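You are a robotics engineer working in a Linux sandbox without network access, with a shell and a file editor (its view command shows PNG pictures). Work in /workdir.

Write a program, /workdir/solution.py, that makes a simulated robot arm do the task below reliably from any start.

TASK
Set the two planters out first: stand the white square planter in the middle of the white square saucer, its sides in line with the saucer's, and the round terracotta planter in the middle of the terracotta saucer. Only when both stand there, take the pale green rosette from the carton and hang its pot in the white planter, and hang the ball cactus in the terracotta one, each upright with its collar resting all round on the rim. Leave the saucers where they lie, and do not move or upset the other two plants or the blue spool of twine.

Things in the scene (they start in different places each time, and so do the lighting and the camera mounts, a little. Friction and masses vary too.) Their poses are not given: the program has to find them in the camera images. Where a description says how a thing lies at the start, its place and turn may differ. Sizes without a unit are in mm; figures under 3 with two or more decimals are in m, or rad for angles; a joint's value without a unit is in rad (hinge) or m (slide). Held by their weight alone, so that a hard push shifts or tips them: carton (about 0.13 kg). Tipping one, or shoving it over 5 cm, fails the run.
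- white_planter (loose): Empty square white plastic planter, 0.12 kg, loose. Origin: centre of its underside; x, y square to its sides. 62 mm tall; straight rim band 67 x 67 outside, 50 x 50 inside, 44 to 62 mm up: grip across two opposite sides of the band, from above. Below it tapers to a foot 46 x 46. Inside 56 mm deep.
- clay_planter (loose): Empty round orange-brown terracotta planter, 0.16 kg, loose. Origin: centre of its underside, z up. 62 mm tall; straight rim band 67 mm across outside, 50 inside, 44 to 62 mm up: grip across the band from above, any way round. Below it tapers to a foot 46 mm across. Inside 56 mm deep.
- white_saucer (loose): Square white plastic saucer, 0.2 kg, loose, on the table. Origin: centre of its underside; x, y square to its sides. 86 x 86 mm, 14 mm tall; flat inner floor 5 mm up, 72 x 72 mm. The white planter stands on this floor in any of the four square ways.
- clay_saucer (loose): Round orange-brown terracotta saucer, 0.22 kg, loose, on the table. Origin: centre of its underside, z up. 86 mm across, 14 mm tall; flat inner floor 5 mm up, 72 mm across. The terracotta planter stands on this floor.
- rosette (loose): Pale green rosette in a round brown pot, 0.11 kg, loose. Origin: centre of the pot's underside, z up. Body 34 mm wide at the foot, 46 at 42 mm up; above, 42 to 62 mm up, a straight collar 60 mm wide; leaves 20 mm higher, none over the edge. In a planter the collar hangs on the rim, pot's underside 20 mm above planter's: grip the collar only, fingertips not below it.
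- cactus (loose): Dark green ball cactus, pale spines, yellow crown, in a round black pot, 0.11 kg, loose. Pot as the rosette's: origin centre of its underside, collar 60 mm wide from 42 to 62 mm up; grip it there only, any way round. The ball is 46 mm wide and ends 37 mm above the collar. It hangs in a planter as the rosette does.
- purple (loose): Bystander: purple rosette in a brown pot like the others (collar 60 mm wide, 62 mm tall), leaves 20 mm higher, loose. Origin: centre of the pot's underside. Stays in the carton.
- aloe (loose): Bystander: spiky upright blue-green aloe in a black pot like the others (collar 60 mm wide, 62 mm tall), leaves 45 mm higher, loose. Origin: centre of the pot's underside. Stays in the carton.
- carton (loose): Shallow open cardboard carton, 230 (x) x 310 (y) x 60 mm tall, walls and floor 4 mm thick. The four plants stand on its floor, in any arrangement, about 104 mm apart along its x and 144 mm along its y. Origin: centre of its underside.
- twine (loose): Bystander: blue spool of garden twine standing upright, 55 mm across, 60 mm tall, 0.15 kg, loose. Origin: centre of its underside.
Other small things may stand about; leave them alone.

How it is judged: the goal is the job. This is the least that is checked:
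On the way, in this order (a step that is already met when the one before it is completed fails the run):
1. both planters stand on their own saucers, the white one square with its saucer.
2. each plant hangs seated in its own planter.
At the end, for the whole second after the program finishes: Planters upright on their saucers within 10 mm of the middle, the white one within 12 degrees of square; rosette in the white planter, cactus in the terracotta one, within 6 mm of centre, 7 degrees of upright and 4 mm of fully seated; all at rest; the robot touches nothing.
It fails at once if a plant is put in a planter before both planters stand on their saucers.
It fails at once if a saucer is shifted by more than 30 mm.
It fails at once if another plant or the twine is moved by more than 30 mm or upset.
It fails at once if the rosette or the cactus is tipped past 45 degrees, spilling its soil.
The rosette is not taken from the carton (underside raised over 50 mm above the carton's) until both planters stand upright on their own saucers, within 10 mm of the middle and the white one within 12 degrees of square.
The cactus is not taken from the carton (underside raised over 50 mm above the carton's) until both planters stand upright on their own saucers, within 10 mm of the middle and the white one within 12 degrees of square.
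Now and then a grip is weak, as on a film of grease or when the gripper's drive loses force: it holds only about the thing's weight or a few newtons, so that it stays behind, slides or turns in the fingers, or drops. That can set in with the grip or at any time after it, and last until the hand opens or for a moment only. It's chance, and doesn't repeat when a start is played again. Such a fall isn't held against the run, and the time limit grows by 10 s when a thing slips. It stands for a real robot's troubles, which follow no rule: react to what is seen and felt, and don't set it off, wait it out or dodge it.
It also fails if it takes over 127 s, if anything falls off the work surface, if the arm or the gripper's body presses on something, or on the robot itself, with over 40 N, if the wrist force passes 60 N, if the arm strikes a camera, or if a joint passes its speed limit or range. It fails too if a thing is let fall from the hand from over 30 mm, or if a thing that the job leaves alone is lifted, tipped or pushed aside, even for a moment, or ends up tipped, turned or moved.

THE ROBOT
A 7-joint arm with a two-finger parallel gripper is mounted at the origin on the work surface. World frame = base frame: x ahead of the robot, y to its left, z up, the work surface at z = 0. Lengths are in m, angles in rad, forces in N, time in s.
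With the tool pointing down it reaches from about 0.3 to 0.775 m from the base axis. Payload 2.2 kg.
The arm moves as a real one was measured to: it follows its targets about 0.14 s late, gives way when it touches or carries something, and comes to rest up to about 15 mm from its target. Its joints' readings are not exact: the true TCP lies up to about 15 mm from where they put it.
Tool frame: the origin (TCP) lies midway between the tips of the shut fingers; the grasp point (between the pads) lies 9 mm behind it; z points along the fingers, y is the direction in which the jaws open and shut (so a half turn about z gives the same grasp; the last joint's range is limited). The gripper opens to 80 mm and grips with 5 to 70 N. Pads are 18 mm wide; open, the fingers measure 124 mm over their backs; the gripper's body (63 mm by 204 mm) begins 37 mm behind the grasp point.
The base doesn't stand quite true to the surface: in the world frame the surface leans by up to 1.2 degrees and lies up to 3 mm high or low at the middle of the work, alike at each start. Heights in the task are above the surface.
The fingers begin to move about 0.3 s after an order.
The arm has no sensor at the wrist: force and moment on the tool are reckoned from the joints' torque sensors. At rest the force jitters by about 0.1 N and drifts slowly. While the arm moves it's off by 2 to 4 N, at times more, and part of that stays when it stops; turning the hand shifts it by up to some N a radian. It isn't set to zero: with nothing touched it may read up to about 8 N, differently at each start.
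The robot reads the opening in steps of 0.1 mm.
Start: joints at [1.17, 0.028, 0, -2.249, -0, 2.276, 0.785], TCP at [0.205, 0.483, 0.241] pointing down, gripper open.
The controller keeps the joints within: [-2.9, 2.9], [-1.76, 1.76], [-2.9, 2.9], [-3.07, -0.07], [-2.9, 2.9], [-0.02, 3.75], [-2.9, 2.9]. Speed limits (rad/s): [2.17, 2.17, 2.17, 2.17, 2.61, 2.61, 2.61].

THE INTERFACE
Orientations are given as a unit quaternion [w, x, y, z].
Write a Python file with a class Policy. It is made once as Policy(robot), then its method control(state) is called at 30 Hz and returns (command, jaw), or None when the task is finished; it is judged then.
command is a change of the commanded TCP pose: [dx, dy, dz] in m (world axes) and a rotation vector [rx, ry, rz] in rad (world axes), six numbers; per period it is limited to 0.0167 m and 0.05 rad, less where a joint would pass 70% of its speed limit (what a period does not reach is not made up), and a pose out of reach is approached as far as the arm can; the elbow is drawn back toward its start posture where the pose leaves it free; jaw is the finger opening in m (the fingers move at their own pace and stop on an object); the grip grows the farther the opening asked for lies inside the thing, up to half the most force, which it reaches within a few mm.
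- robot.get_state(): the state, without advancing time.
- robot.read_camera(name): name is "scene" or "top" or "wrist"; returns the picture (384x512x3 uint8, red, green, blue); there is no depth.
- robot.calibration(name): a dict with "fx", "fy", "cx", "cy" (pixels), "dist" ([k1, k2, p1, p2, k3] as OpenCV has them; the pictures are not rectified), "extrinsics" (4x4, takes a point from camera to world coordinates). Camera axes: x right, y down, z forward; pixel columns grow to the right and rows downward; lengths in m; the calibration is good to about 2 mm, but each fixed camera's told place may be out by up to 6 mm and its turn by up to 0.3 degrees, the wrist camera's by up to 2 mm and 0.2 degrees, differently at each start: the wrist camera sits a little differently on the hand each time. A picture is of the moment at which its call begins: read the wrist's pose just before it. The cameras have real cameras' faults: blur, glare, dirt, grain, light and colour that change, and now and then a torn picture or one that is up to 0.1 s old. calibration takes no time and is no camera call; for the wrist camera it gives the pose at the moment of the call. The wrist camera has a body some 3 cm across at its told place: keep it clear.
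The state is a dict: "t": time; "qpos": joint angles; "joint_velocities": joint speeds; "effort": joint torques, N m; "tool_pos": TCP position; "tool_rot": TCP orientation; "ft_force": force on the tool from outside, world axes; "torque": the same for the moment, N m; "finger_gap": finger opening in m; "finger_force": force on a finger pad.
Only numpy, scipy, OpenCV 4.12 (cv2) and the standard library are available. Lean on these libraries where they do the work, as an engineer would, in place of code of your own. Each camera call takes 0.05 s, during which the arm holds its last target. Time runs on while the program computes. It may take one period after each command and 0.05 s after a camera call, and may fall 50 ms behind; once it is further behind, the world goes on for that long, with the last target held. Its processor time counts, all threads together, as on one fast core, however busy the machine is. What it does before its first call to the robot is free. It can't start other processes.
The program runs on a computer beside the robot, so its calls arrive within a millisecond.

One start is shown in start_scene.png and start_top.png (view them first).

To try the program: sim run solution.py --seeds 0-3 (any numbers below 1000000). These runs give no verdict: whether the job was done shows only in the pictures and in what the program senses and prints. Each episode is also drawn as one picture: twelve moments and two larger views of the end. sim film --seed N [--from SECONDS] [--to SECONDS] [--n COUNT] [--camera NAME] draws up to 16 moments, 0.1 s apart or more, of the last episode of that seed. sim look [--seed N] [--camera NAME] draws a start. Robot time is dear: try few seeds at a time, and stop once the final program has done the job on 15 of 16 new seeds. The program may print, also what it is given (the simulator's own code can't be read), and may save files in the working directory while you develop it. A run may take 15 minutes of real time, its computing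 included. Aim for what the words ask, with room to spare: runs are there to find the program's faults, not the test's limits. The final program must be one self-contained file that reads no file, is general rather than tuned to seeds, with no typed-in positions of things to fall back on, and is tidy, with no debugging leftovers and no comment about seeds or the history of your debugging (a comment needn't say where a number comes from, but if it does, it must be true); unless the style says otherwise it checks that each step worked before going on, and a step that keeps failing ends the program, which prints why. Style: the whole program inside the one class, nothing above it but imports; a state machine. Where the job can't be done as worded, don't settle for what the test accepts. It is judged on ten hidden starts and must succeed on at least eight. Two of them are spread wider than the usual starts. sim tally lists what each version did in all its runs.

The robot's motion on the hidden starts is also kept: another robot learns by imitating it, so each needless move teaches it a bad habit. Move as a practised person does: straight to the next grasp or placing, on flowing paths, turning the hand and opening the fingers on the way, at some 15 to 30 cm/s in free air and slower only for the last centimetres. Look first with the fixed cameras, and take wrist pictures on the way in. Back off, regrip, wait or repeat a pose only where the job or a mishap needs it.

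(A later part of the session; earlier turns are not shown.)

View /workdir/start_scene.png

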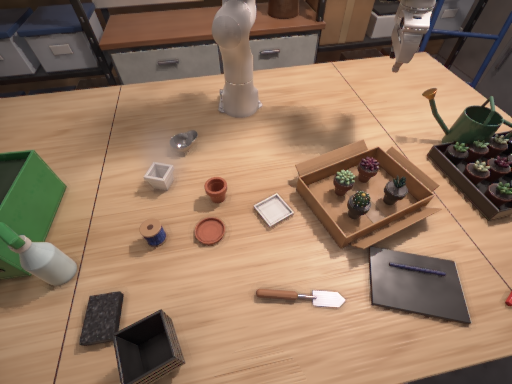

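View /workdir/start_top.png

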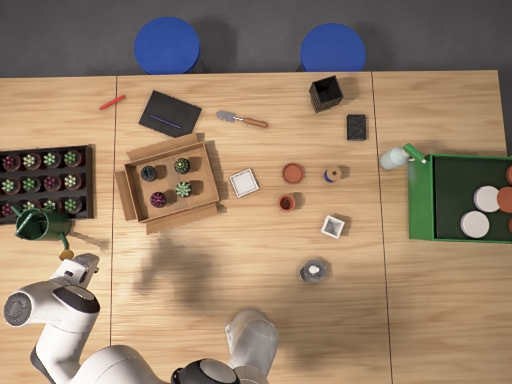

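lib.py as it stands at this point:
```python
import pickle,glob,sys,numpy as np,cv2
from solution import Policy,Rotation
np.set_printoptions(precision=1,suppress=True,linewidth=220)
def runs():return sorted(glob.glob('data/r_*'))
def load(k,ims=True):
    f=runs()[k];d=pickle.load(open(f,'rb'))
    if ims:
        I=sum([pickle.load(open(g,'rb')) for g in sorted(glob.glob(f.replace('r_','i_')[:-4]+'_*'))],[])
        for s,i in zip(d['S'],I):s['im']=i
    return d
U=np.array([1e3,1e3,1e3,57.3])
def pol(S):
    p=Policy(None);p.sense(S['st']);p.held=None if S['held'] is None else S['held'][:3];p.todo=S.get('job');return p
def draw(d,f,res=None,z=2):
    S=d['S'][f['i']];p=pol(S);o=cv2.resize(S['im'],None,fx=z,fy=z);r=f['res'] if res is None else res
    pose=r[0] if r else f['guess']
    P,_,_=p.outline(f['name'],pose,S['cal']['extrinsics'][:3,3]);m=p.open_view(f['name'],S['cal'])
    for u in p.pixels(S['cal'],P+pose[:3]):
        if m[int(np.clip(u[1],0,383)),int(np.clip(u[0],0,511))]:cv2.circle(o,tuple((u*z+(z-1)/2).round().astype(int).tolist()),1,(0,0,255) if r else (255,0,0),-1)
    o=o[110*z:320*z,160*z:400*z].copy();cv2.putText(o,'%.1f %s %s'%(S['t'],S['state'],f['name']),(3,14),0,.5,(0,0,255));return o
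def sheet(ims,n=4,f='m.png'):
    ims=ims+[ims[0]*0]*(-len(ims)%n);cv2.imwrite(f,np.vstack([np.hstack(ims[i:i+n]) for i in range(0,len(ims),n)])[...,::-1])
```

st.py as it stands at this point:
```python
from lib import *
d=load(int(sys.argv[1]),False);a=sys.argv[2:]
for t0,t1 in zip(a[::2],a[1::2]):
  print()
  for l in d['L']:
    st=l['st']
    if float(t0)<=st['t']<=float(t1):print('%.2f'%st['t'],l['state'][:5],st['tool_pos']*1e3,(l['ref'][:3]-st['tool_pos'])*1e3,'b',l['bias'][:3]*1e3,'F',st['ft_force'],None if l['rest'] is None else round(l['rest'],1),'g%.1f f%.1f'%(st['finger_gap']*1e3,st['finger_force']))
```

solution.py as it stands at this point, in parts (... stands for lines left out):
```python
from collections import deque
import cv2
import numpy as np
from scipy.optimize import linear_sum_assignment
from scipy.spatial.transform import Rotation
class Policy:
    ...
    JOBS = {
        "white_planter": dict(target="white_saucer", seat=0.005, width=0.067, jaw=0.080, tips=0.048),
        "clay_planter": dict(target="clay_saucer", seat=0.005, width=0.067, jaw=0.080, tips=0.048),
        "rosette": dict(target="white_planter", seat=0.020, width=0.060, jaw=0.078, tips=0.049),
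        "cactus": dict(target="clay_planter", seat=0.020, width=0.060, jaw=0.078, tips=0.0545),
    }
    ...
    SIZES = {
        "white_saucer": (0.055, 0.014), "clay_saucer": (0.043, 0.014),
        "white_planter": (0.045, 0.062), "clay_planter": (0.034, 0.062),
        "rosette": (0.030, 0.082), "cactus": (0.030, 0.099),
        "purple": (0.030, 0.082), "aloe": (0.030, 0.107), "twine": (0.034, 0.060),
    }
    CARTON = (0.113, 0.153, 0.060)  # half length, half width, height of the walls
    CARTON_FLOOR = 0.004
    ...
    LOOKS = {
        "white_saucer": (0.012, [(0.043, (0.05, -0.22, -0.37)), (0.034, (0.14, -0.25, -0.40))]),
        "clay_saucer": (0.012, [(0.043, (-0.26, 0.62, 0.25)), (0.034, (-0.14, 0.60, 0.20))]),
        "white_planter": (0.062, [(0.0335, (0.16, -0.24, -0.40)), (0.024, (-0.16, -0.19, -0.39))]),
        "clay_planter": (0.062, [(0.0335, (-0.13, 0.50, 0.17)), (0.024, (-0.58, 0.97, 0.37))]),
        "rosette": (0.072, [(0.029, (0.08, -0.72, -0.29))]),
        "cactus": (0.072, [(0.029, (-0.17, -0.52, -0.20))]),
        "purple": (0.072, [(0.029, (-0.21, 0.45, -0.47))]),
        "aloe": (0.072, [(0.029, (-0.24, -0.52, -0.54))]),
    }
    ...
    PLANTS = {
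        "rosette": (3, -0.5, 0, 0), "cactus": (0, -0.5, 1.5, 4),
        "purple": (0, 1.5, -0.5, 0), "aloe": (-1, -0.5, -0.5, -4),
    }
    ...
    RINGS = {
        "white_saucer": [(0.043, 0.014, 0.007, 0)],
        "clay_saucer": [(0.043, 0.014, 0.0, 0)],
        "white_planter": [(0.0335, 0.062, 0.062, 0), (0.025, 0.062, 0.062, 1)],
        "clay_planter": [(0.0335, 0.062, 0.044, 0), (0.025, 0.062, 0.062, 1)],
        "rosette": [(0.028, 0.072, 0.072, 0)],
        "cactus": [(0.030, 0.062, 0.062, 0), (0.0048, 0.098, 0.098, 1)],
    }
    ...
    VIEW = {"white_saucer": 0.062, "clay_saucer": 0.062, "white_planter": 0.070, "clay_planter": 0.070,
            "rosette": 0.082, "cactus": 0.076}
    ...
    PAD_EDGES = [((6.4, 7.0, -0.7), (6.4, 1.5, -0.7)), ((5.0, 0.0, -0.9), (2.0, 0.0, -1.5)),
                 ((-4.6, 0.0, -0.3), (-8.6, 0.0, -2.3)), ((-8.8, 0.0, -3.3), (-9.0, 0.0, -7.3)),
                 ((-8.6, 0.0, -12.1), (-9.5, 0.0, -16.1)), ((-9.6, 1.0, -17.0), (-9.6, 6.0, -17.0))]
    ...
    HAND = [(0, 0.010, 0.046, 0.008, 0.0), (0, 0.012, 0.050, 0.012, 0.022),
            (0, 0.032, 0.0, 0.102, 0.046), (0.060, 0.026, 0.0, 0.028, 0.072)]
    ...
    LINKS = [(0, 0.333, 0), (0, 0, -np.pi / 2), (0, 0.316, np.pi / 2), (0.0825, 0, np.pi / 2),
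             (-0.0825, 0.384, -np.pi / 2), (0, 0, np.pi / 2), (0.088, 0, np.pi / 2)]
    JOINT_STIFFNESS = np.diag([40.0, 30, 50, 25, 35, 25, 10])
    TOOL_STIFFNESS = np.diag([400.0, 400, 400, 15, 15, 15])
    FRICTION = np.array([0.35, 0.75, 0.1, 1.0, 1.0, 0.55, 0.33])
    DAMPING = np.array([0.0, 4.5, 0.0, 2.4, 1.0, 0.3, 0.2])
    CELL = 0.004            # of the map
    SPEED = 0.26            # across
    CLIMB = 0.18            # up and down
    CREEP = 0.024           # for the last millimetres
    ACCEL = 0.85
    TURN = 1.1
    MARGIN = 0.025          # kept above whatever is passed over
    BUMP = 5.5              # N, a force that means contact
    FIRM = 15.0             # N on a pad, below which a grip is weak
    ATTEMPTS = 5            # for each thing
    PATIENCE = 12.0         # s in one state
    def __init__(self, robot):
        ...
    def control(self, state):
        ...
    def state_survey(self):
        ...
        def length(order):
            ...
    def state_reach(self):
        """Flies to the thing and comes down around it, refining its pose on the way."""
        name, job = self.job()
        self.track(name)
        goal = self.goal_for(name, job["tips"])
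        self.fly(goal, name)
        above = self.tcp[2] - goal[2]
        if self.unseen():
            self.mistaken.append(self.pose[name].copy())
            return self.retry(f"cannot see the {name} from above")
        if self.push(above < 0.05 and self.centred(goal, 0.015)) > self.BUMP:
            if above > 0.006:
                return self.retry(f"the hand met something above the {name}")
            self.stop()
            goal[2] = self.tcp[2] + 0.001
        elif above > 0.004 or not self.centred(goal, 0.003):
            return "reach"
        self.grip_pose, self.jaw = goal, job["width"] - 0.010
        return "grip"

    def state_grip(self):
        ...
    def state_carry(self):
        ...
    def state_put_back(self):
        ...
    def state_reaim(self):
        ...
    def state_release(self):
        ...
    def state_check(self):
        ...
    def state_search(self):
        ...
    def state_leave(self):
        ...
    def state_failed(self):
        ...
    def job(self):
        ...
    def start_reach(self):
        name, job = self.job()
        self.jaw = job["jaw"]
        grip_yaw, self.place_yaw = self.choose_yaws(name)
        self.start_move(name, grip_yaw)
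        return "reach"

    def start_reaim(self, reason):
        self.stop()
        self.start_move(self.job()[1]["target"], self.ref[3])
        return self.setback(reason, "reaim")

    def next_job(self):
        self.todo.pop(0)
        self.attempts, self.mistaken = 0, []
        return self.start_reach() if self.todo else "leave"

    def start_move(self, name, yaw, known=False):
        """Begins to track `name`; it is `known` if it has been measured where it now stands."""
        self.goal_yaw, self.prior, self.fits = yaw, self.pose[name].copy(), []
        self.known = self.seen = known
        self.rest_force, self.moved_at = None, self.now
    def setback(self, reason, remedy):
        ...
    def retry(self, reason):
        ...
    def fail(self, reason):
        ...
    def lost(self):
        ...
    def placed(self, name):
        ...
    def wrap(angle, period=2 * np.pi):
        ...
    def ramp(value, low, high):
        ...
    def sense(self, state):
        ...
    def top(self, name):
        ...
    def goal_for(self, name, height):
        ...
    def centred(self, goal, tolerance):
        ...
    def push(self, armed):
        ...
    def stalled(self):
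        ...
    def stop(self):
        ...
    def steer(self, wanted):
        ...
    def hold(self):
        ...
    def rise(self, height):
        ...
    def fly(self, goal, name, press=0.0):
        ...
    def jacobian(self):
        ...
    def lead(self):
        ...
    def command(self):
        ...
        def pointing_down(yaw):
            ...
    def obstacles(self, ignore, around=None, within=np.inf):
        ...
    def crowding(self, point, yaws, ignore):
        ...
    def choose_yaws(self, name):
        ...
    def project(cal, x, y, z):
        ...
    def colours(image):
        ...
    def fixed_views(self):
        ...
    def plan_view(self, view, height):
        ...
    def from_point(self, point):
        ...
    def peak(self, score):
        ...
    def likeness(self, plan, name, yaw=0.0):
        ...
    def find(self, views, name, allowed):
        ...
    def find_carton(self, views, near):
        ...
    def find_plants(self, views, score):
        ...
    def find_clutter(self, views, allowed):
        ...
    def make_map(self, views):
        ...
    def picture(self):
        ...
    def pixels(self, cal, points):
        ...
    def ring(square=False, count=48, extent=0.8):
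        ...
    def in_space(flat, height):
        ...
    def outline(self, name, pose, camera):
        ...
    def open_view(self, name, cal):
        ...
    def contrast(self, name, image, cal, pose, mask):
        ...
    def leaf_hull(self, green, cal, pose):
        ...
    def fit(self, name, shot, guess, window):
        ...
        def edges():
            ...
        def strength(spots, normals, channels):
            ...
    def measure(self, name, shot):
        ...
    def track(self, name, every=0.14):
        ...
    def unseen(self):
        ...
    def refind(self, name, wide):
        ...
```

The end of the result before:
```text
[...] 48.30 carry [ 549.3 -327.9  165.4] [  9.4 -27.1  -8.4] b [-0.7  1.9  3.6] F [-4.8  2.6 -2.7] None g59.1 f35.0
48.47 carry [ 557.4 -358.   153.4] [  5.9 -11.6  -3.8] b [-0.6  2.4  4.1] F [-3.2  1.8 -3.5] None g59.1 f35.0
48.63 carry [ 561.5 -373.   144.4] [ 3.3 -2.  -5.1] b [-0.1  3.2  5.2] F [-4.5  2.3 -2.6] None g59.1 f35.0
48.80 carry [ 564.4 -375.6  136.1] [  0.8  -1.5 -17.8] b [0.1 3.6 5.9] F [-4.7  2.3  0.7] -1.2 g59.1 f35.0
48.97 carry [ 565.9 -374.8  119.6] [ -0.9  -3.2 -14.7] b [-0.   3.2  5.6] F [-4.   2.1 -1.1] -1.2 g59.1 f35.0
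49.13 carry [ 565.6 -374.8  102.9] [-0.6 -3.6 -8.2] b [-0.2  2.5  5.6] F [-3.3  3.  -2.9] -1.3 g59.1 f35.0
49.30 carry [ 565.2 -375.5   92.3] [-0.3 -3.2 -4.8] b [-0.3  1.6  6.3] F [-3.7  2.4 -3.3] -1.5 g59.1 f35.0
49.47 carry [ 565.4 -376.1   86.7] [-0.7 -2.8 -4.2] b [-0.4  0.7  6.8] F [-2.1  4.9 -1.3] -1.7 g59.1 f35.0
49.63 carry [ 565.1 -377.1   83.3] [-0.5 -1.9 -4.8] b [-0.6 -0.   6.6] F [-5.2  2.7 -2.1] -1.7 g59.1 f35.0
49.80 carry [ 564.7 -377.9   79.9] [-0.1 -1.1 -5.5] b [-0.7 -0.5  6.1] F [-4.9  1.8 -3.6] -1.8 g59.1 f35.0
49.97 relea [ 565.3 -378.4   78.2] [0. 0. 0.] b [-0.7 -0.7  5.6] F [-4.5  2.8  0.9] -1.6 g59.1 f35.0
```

```bash
cd /workdir && python3 - <<'E'
exec(open('ed.py').read())
rep('''    def next_job(self):
        self.todo.pop(0)
''','''    def next_job(self):
        name = self.todo.pop(0)
        off = np.hypot(*(self.pose[name] - self.pose[self.JOBS[name]["target"]])[:2])
        print(f"{self.now:.1f} s: the {name} is in place, {1000 * off:.1f} mm off centre")
''')
save()
E
python3 -m pyflakes solution.py 2>&1 | head; sim run solution.py --seeds 100-103
```

```text
seed 100: ran (36.13 s, 0.4 s of it while the program computed)
  peaks (forces smoothed over 0.04 s; joint_speed as a share of its limit): {'wrist_N': 9.41, 'joint_speed': 0.63}
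  printed:
    9.3 s: the white_planter is in place, 2.9 mm off centre
    15.8 s: the clay_planter is in place, 1.9 mm off centre
    25.4 s: the rosette is in place, 3.2 mm off centre
    34.5 s: the cactus is in place, 2.9 mm off centre
seed 101: ran (43.38 s, 0.58 s of it while the program computed)
  peaks (forces smoothed over 0.04 s; joint_speed as a share of its limit): {'wrist_N': 7.31, 'joint_speed': 0.6}
  printed:
    9.3 s: the white_planter is in place, 3.0 mm off centre
    15.7 s: the clay_planter is in place, 3.8 mm off centre
    20.4 s: the grip on the rosette went weak
    31.9 s: the rosette is in place, 2.3 mm off centre
    41.8 s: the cactus is in place, 1.5 mm off centre
seed 102: ran (36.55 s, 0.35 s of it while the program computed)
  peaks (forces smoothed over 0.04 s; joint_speed as a share of its limit): {'wrist_N': 10.32, 'joint_speed': 0.41}
  printed:
    10.0 s: the clay_planter is in place, 1.8 mm off centre
    17.1 s: the white_planter is in place, 3.1 mm off centre
    25.8 s: the rosette is in place, 4.1 mm off centre
    34.9 s: the cactus is in place, 1.7 mm off centre
seed 103: ran (36.64 s, 0.69 s of it while the program computed)
  peaks (forces smoothed over 0.04 s; joint_speed as a share of its limit): {'wrist_N': 6.94, 'joint_speed': 0.38}
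  printed:
    8.9 s: the clay_planter is in place, 2.2 mm off centre
    15.5 s: the white_planter is in place, 2.6 mm off centre
    26.0 s: the rosette is in place, 1.5 mm off centre
    35.0 s: the cactus is in place, 1.9 mm off centre
seed 100 drawn, picture: /workdir/pics/film_22_100.png
seed 101 drawn, picture: /workdir/pics/film_22_101.png
seed 102 drawn, picture: /workdir/pics/film_22_102.png
seed 103 drawn, picture: /workdir/pics/film_22_103.png
4 run
```

View /workdir/pics/film_22_101.png

```bash
cd /workdir && cat > ends.py <<'E'
import sys,glob,cv2,numpy as np
ims=[]
for s in sys.argv[1:]:
    f=max(glob.glob(f'pics/film_*_{s}.png'),key=lambda p:int(p.split('_')[1]));im=cv2.imread(f)
    last=cv2.resize(im[450:675,900:1200],(600,450),interpolation=cv2.INTER_CUBIC)
    ims.append(cv2.putText(np.hstack([last,im[675:]]),s,(10,60),0,1,(0,255,255),2))
cv2.imwrite('m.png',np.vstack(ims))
E
python3 ends.py 100 101 102 103; sim tally | tail -4
```

View /workdir/m.png

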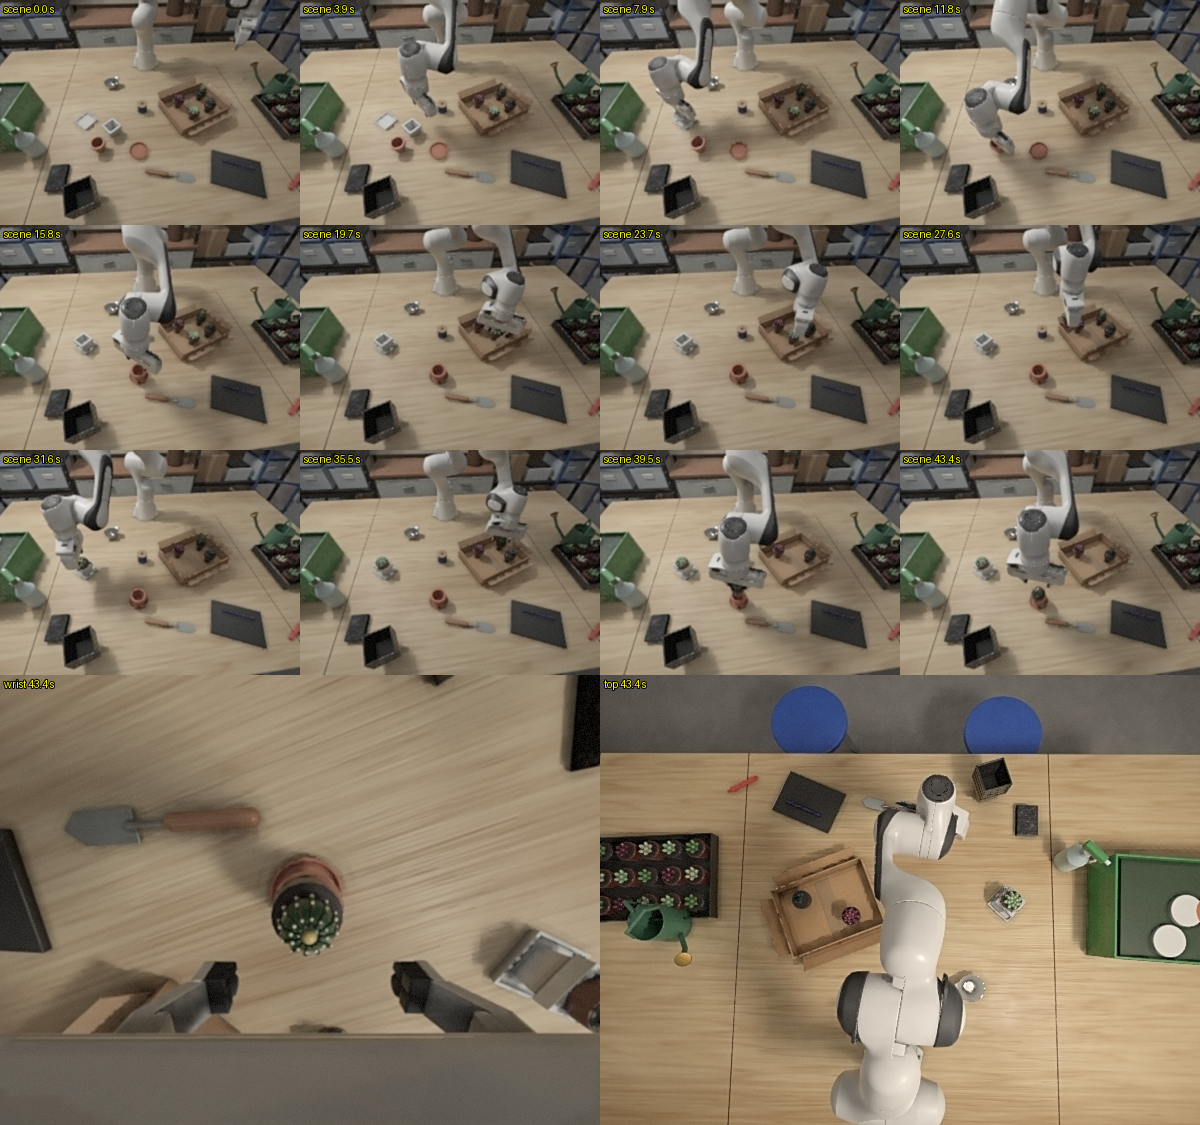

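```text
version 8, dev.py: 2 runs, on seeds 9-10; peak wrist force 5 N, highest fall 31 mm, largest shift of a thing to be left alone 0 mm
version 9, dev.py: 2 runs, on seeds 9-10; peak wrist force 14 N, highest fall 114 mm, largest shift of a thing to be left alone 0 mm
version 10, dev.py: 1 runs, on seeds 11; peak wrist force 8 N, highest fall 3 mm, largest shift of a thing to be left alone 0 mm
version 11, solution.py as it stands: 4 runs, on seeds 100-103; peak wrist force 10 N, highest fall 0 mm, largest shift of a thing to be left alone 0 mm
```

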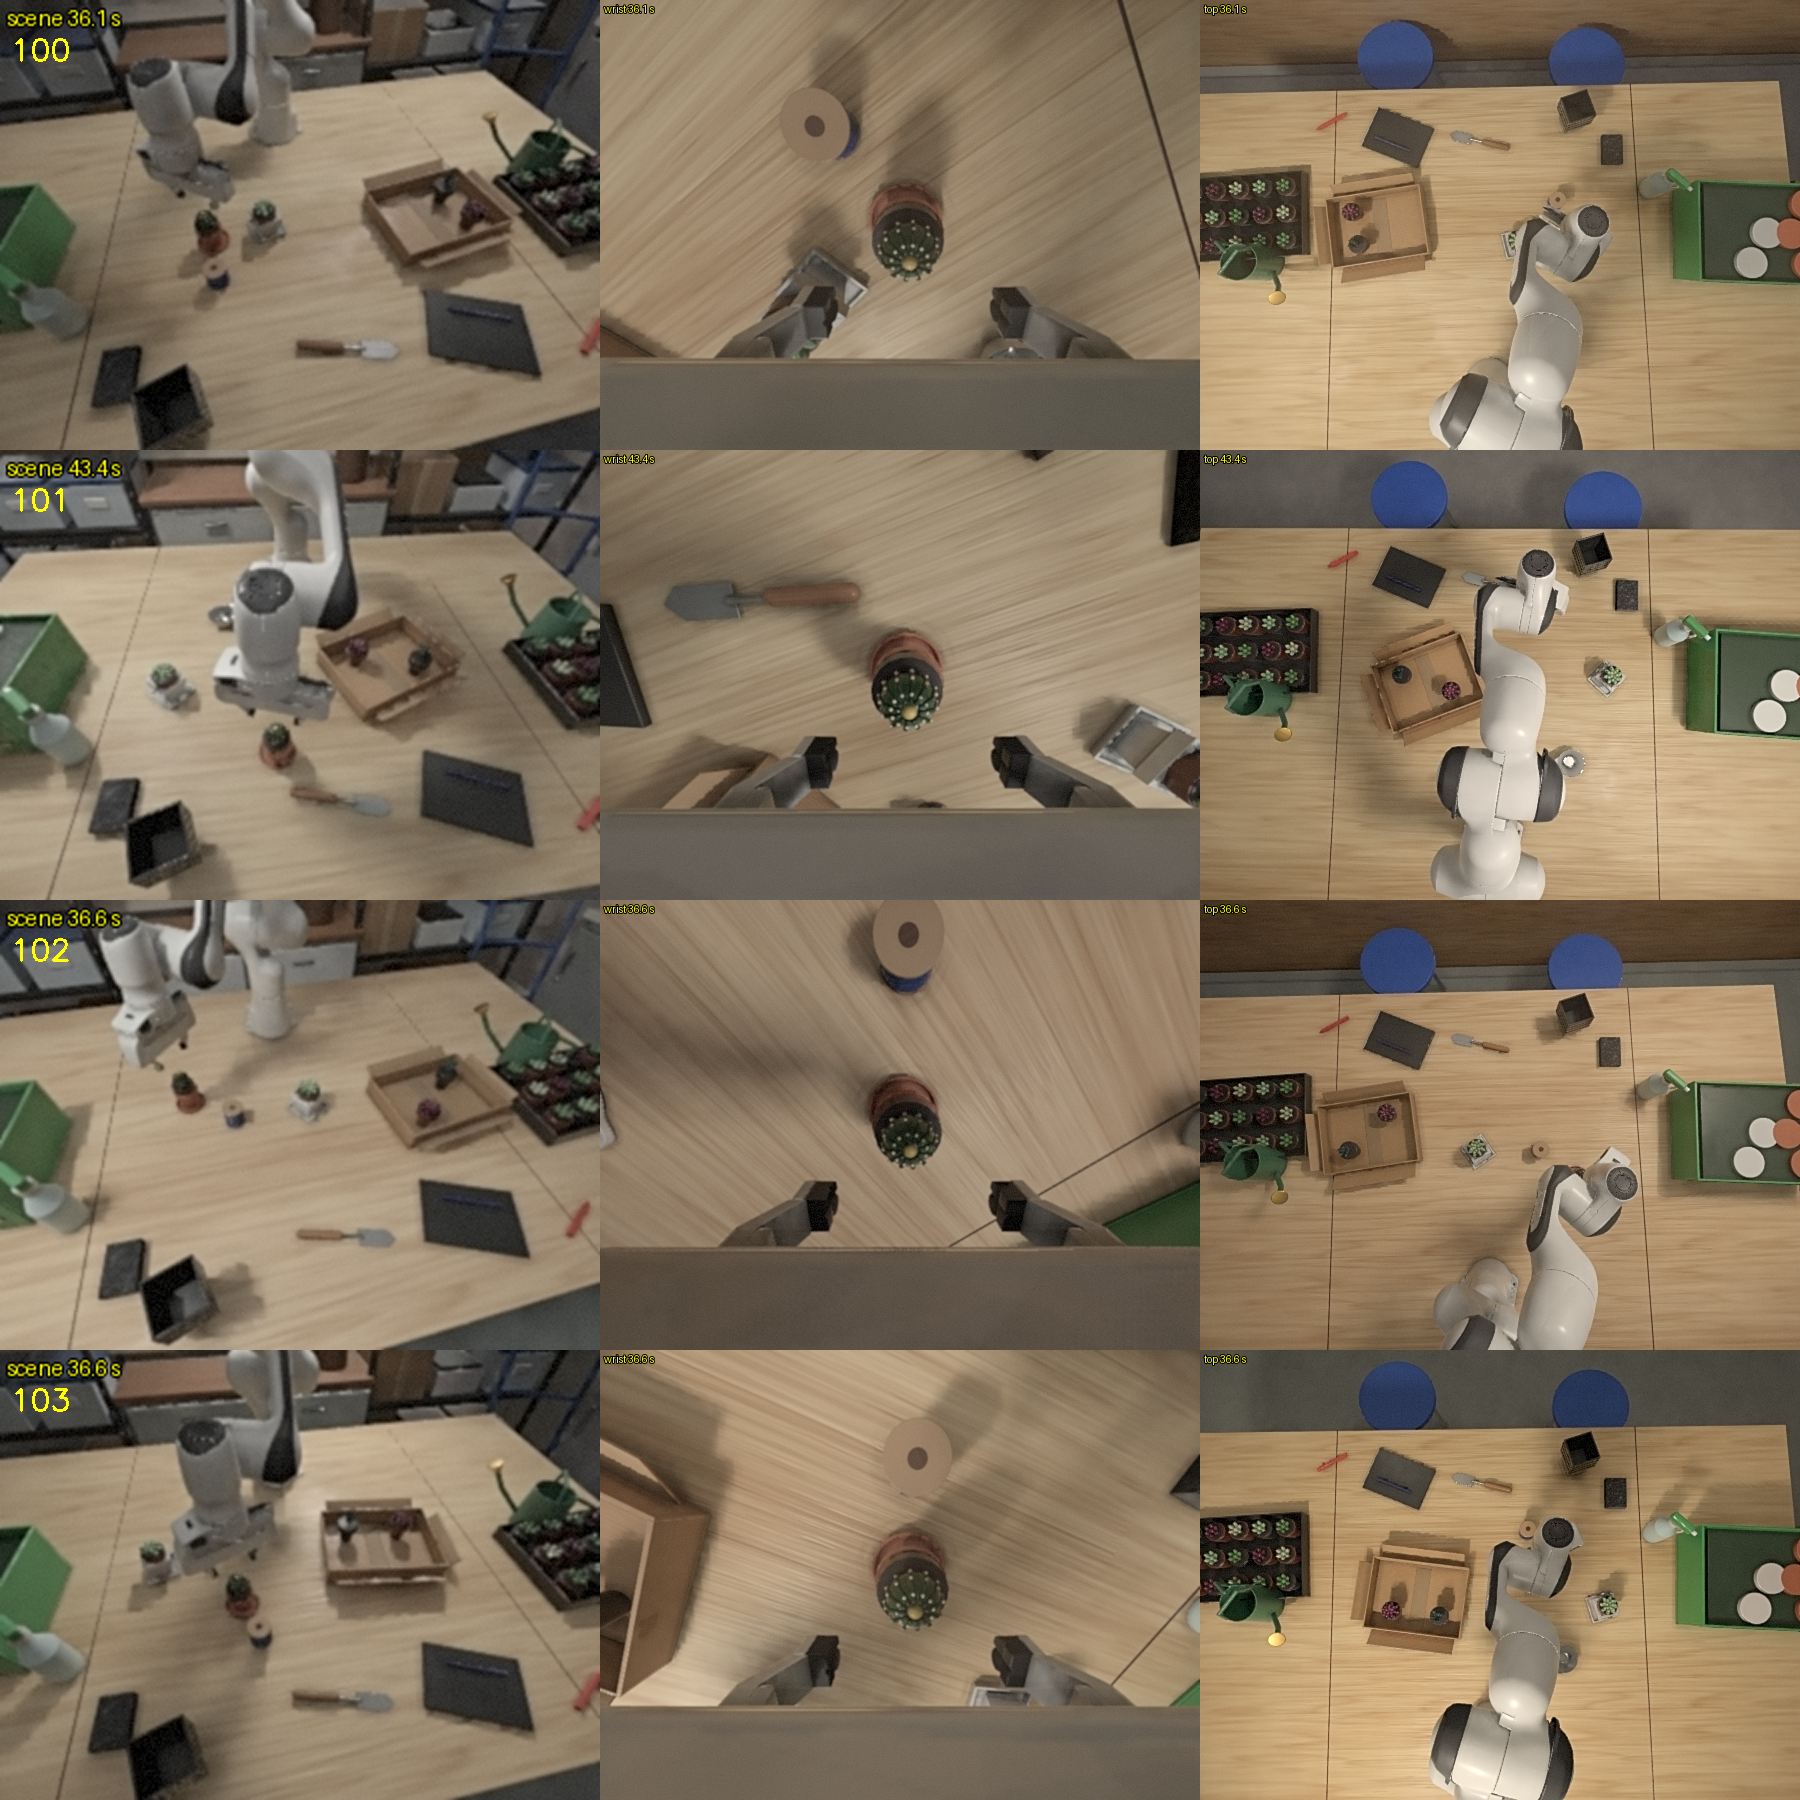

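```bash
cd /workdir && sim film --seed 101 --from 19.4 --to 27.4 --n 16 --camera wrist
```

```text
picture: /workdir/pics/part_1_101.png
```

View /workdir/pics/part_1_101.png

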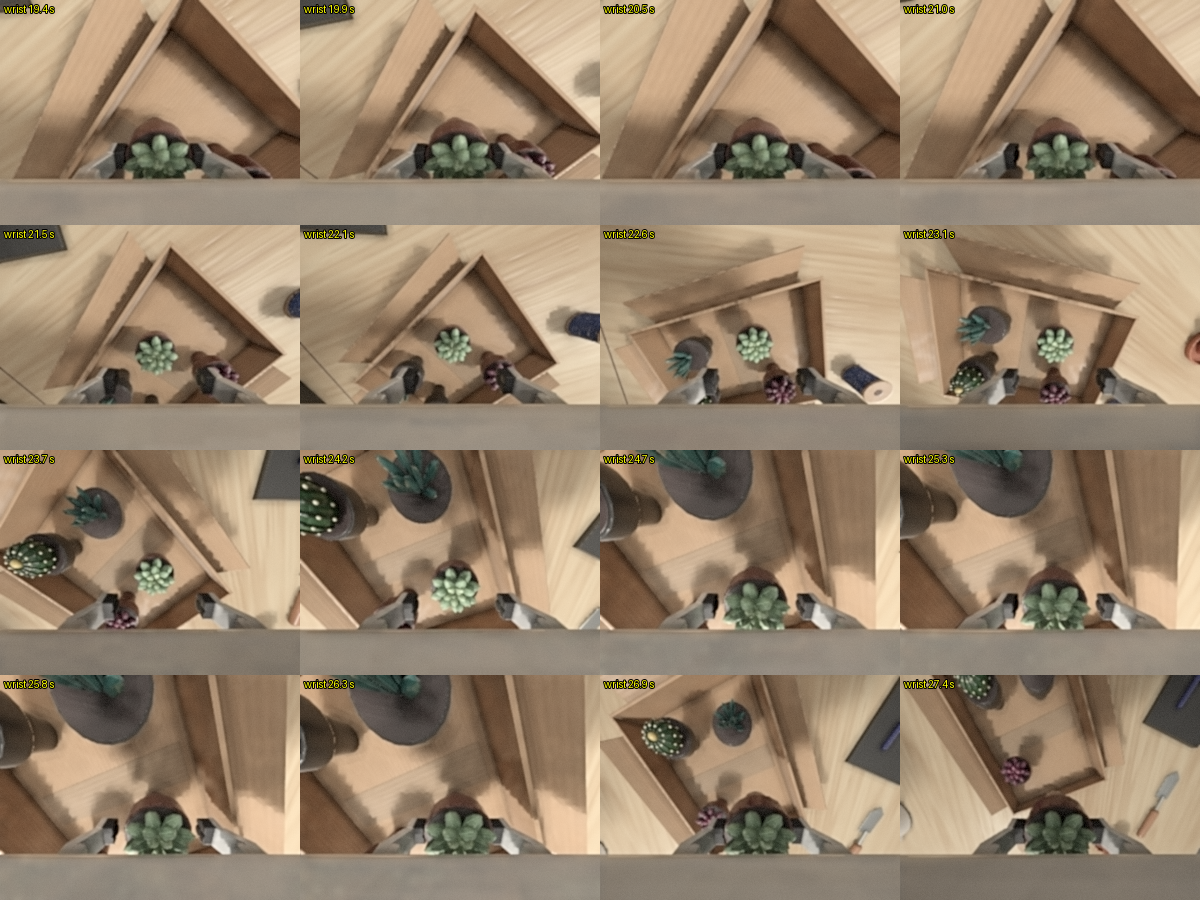

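```bash
cd /workdir && cat > dl.py <<'E'
from lib import *
for k in range(5,len(runs())):
    L=load(k,False)['L']
    for i,(a,b) in enumerate(zip(L,L[1:])):
        if a['state']=='reach' and b['state']=='grip':
            n=a['job'][0];zg=a['pose'][n][2]+Policy.JOBS[n]['tips'];out=[]
            for h in(.04,.02,.01,.004):
                j=i+1
                while L[j-1]['state']=='reach' and L[j-1]['st']['tool_pos'][2]-zg<h:j-=1
                p=pol(dict(st=L[j]['st'],held=None))
                out.append('%.2f(%.1f,%.1f)'%(b['st']['t']-L[j]['st']['t'],1e3*np.hypot(*(L[j]['pose'][n][:2]-p.tcp[:2])),np.degrees(p.wrap(p.yaw-L[j]['ref'][3]))))
            j=i+1
            while L[j]['state']=='grip':j+=1
            print(k,n[:7],*out,'grip %.2f'%(L[j]['st']['t']-b['st']['t']))
E
python3 dl.py
```

```text
5 white_p 0.53(3.6,-1.3) 0.30(3.4,-0.3) 0.20(2.9,-0.1) 0.00(1.9,-0.3) grip 0.50
5 clay_pl 0.33(0.9,-0.3) 0.23(0.6,-0.3) 0.13(0.7,-0.4) 0.00(0.8,-0.4) grip 0.50
5 rosette 0.57(3.2,-0.0) 0.43(5.2,-0.1) 0.30(4.1,-0.1) 0.00(1.3,0.1) grip 0.53
5 cactus 0.60(2.5,-0.0) 0.50(3.4,-0.0) 0.40(3.8,0.0) 0.00(1.3,0.3) grip 0.53
6 white_p 0.48(1.5,-0.4) 0.30(1.5,-0.1) 0.17(1.7,0.0) 0.00(0.8,-0.0) grip 0.50
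6 clay_pl 0.47(1.9,-0.1) 0.23(2.4,-0.1) 0.17(2.2,-0.1) 0.00(1.5,-0.1) grip 0.47
6 rosette 1.55(5.4,0.1) 1.37(4.9,-0.0) 1.10(2.3,0.0) 0.90(3.3,0.1) grip 0.53
6 cactus 0.57(2.6,-0.1) 0.50(3.5,-0.1) 0.37(4.0,-0.1) 0.00(1.0,0.3) grip 0.53
7 white_p 0.42(0.8,-0.8) 0.27(1.9,-0.3) 0.17(1.7,-0.2) 0.00(1.0,-0.1) grip 0.50
7 clay_pl 0.68(2.4,0.0) 0.53(5.2,0.1) 0.43(5.5,0.2) 0.00(1.9,0.1) grip 0.50
7 rosette 0.67(4.7,0.1) 0.50(4.9,0.0) 0.30(0.5,0.0) 0.00(1.9,0.1) grip 0.53
7 cactus 0.65(1.5,0.3) 0.50(3.3,0.2) 0.37(2.9,0.2) 0.00(0.8,0.3) grip 0.53
8 clay_pl 0.45(2.7,0.1) 0.30(3.3,0.2) 0.17(2.8,0.1) 0.00(1.9,-0.1) grip 0.50
8 white_p 0.52(5.5,5.8) 0.33(3.3,1.5) 0.20(2.8,0.3) 0.00(2.0,-0.4) grip 0.50
8 rosette 0.48(1.5,0.2) 0.33(2.9,0.1) 0.20(2.3,0.1) 0.00(0.8,0.2) grip 0.53
8 cactus 0.62(1.8,0.5) 0.47(4.0,0.5) 0.33(2.7,0.5) 0.00(2.0,0.4) grip 0.53
9 clay_pl 0.63(1.7,-0.2) 0.40(2.7,0.0) 0.23(2.4,-0.0) 0.00(1.5,-0.3) grip 0.50
10 clay_pl 0.55(2.0,-0.0) 0.40(2.4,0.0) 0.23(1.8,0.0) 0.00(1.0,-0.3) grip 0.50
11 clay_pl 0.63(2.1,-0.2) 0.40(2.8,0.1) 0.23(2.4,-0.0) 0.00(1.5,-0.3) grip 0.50
12 clay_pl 0.55(2.0,-0.0) 0.40(2.3,0.0) 0.23(1.8,0.0) 0.00(1.0,-0.3) grip 0.50
12 white_p 0.52(2.0,-0.2) 0.37(2.3,-0.0) 0.20(1.3,-0.0) 0.00(1.1,-0.1) grip 0.50
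12 rosette 0.62(2.2,0.7) 0.43(3.4,0.4) 0.27(1.8,0.2) 0.00(0.3,0.2) grip 0.53
12 cactus 0.68(0.8,-0.2) 0.53(2.4,-0.3) 0.33(2.4,-0.2) 0.00(0.2,-0.1) grip 0.53
13 clay_pl 0.55(1.7,-0.1) 0.40(2.2,0.0) 0.23(1.6,-0.0) 0.00(0.9,-0.3) grip 0.47
13 clay_pl 0.62(3.1,-0.2) 0.47(4.2,-0.1) 0.27(1.9,0.1) 0.00(1.0,-0.0) grip 0.47
13 white_p 0.55(3.2,0.1) 0.40(2.0,0.2) 0.27(1.9,0.2) 0.00(0.5,-0.0) grip 0.50
13 white_p 0.85(4.7,-0.0) 0.67(5.8,-0.0) 0.23(0.9,-0.1) 0.00(0.7,-0.1) grip 0.50
13 rosette 0.62(3.7,0.3) 0.43(3.2,0.1) 0.27(1.0,-0.0) 0.00(0.8,-0.0) grip 0.53
13 rosette 0.65(2.0,-0.2) 0.47(3.6,-0.1) 0.30(1.7,-0.0) 0.00(1.8,-0.0) grip 0.53
13 cactus 0.65(1.1,0.4) 0.50(2.7,0.3) 0.30(0.6,0.3) 0.00(0.9,0.3) grip 0.53
13 cactus 0.65(4.8,0.1) 0.50(5.4,0.1) 0.27(1.9,0.1) 0.00(1.4,0.1) grip 0.53
```

```bash
cd /workdir && python3 st.py 6 18.4 20.5 | cut -c1-120 | awk 'NR%2==0'
```

```text
18.40 reach [516.6 179.5  97.1] [  5.1   1.1 -16.4] b [ 3.4 -2.7  0.2] F [0.3 1.7 3.3] 4.0 g78.0 f0.0
18.47 reach [516.3 178.8  87.1] [ 5.3  1.9 -8.3] b [ 4.1 -2.5 -0. ] F [-1.1  0.1  3.6] 3.9 g78.0 f0.0
18.58 reach [516.9 178.2  75.3] [ 4.8  2.5 -4.8] b [ 5.  -2.1  0.6] F [0.2 1.4 1.8] 3.8 g78.0 f0.0
18.65 reach [518.2 178.6  71.7] [ 3.5  2.2 -4.7] b [ 5.4 -1.9  1.1] F [-1.6 -0.1  3.1] 3.8 g78.0 f0.0
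18.72 reach [520.2 179.3  68.8] [ 1.5  1.5 -4.9] b [ 5.6 -1.7  1.6] F [-1.5  1.7  3.4] 3.7 g78.0 f0.0
18.78 reach [522.  180.1  66.3] [-0.4  0.7 -4.9] b [ 5.6 -1.6  1.9] F [-2.1  1.4  3.2] 3.7 g78.0 f0.0
18.85 reach [523.5 180.9  64. ] [-1.8 -0.1 -4.6] b [ 5.4 -1.6  2. ] F [-2.5  2.7  4.1] 3.8 g78.0 f0.0
18.92 reach [524.3 181.4  61.8] [-2.7 -0.6 -4.3] b [ 5.1 -1.7  2.1] F [-2.1  1.2  3.1] 3.7 g78.0 f0.0
18.98 reach [524.8 181.8  59.9] [-3.1 -0.9 -3.9] b [ 4.7 -1.8  2.2] F [-1.4  1.4  4.4] 3.8 g78.0 f0.0
19.05 reach [524.8 181.9  58. ] [-3.1 -1.  -3. ] b [ 4.2 -1.9  2.3] F [-1.2  0.9  3.1] 3.7 g78.0 f0.0
19.12 reach [524.7 181.8  56.4] [-3. -1. -2.] b [ 3.8 -2.1  2.3] F [-1.  -0.2  3.7] 3.7 g78.0 f0.0
19.18 reach [524.7 181.7  55.3] [-3.  -0.9 -1.2] b [ 3.3 -2.2  2.3] F [-1.9  0.9  4.1] 3.7 g78.0 f0.0
19.25 reach [524.7 181.6  54.7] [-3.1 -0.8 -0.8] b [ 2.8 -2.4  2.3] F [-2.   1.8  3.2] 3.7 g78.0 f0.0
19.32 reach [524.9 181.5  54.5] [-3.2 -0.7 -0.7] b [ 2.3 -2.5  2.3] F [-1.6  1.8  3.9] 3.7 g78.0 f0.0
19.38 reach [525.  181.4  54.5] [-3.4 -0.6 -0.7] b [ 1.7 -2.6  2.2] F [-1.2  1.7  4.4] 3.8 g78.0 f0.0
19.45 reach [525.2 181.4  54.5] [-3.5 -0.5 -0.8] b [ 1.1 -2.7  2.1] F [-1.6  1.8  4.5] 3.8 g78.0 f0.0
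19.52 reach [525.3 181.3  54.4] [-3.6 -0.5 -0.8] b [ 0.5 -2.7  2. ] F [-1.4  2.1  4.5] 3.8 g78.0 f0.0
19.58 reach [525.4 181.3  54.5] [-3.7 -0.5 -0.8] b [-0.1 -2.8  1.9] F [-1.2  2.   4. ] 3.9 g78.0 f0.0
19.65 reach [525.5 181.3  54.5] [-3.8 -0.5 -0.8] b [-0.7 -2.9  1.7] F [-1.7  2.6  4.4] 3.9 g78.0 f0.0
19.72 reach [525.5 181.3  54.4] [-3.9 -0.4 -0.8] b [-1.4 -3.   1.6] F [-2.1  2.4  4.3] 3.9 g78.0 f0.0
19.78 reach [525.5 181.3  54.4] [-3.9 -0.4 -0.7] b [-2.  -3.   1.5] F [-2.   2.5  4.3] 3.9 g78.0 f0.0
19.85 reach [525.3 181.2  54.2] [-3.7 -0.4 -0.5] b [-2.6 -3.1  1.4] F [-2.   2.4  3.8] 3.9 g78.0 f0.0
19.92 reach [525.  181.1  53.8] [-3.3 -0.3 -0.2] b [-3.2 -3.2  1.4] F [-2.2  2.1  4.4] 3.9 g78.0 f0.0
19.98 grip [524.5 181.   53.5] [-2.9 -0.2  0.2] b [-3.7 -3.2  1.4] F [-2.3  2.2  3.4] 3.9 g78.0 f0.0
20.05 grip [524.1 180.9  53. ] [-2.4 -0.   0.6] b [-4.1 -3.2  1.5] F [-3.5  2.1  2.7] 3.9 g78.0 f0.0
20.12 grip [523.7 180.7  52.7] [-2.   0.2  1. ] b [-4.5 -3.2  1.6] F [-2.6  1.9  3.9] 3.9 g78.0 f0.0
20.18 grip [523.3 180.6  52.4] [-1.7  0.3  1.3] b [-4.8 -3.2  1.8] F [-1.9  1.3  3.6] 3.9 g78.0 f0.0
20.25 grip [523.1 180.5  52.1] [-1.4  0.3  1.5] b [-5.  -3.1  2. ] F [-0.9  1.1  3.3] 3.9 g78.0 f0.0
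20.32 grip [522.8 180.6  52. ] [-1.2  0.3  1.7] b [-5.2 -3.   2.3] F [-1.2  0.8  3.5] 3.9 g76.8 f0.0
20.38 grip [522.7 180.7  51.9] [-1.   0.1  1.7] b [-5.4 -3.   2.6] F [-1.6 -0.5  3.5] 3.9 g71.8 f0.0
20.45 grip [522.6 180.9  51.8] [-0.9  0.   1.8] b [-5.6 -3.   2.9] F [-1.4 -0.3  3.1] 3.9 g65.5 f0.0
```

```bash
cd /workdir && python3 - <<'E'
exec(open('ed.py').read())
rep("not self.centred(goal, 0.003):","not self.centred(goal, 0.0042):")
rep('''        grip_yaw, self.place_yaw = self.choose_yaws(name)
''','''        if self.grip_pose is not None and np.hypot(*(self.grip_pose - self.pose[name])[:2]) < 0.008:
            grip_yaw = self.grip_pose[3]  # it stands where it was last gripped: take it the same way
        else:
            grip_yaw, self.place_yaw = self.choose_yaws(name)
''')
save()
E
python3 mock.py 0 2>&1 | tail -5 | cut -c1-200; sim run solution.py --seeds 200-203 && python3 ends.py 200 201 202 203
```

View /workdir/m.png

```text
9.7 s: the clay_planter is in place, 0.1 mm off centre
15.8 s: the white_planter is in place, 0.1 mm off centre
24.6 s: the rosette is in place, 0.0 mm off centre
35.2 s: the cactus is in place, 0.0 mm off centre
0 clear 33 ['reach 0.3 y43/43', 'grip 4.6', 'carry 5.0', 'release 8.7', 'check 9.0', 'reach 9.8 y34/34', 'grip 11.6', 'carry 12.0', 'release 14.8', 'check 15.2', 'reach 15.9 y4/4', 'grip 19.0', 'carry
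seed 200: ran (35.38 s, 0.41 s of it while the program computed)
  peaks (forces smoothed over 0.04 s; joint_speed as a share of its limit): {'wrist_N': 6.5, 'joint_speed': 0.42}
  printed:
    8.8 s: the white_planter is in place, 2.7 mm off centre
    14.6 s: the clay_planter is in place, 1.1 mm off centre
    24.3 s: the rosette is in place, 0.8 mm off centre
    33.8 s: the cactus is in place, 2.5 mm off centre
seed 201: ran (36.8 s, 0.42 s of it while the program computed)
  peaks (forces smoothed over 0.04 s; joint_speed as a share of its limit): {'wrist_N': 8.41, 'joint_speed': 0.47}
  printed:
    9.0 s: the white_planter is in place, 2.0 mm off centre
    16.0 s: the clay_planter is in place, 1.9 mm off centre
    25.9 s: the rosette is in place, 2.2 mm off centre
    35.2 s: the cactus is in place, 2.0 mm off centre
seed 202: ran (38.77 s, 0.43 s of it while the program computed)
  peaks (forces smoothed over 0.04 s; joint_speed as a share of its limit): {'wrist_N': 8.47, 'joint_speed': 0.52}
  printed:
    9.5 s: the white_planter is in place, 3.3 mm off centre
    16.2 s: the clay_planter is in place, 1.6 mm off centre
    26.7 s: the rosette is in place, 1.9 mm off centre
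    37.1 s: the cactus is in place, 3.7 mm off centre
seed 203: ran (35.06 s, 0.39 s of it while the program computed)
  peaks (forces smoothed over 0.04 s; joint_speed as a share of its limit): {'wrist_N': 8.75, 'joint_speed': 0.53}
  printed:
    9.4 s: the white_planter is in place, 1.9 mm off centre
    17.3 s: the clay_planter is in place, 3.1 mm off centre
    25.7 s: the rosette is in place, 1.3 mm off centre
    33.4 s: the cactus is in place, 1.9 mm off centre
seed 200 drawn, picture: /workdir/pics/film_26_200.png
seed 201 drawn, picture: /workdir/pics/film_26_201.png
seed 202 drawn, picture: /workdir/pics/film_26_202.png
seed 203 drawn, picture: /workdir/pics/film_26_203.png
4 run
```

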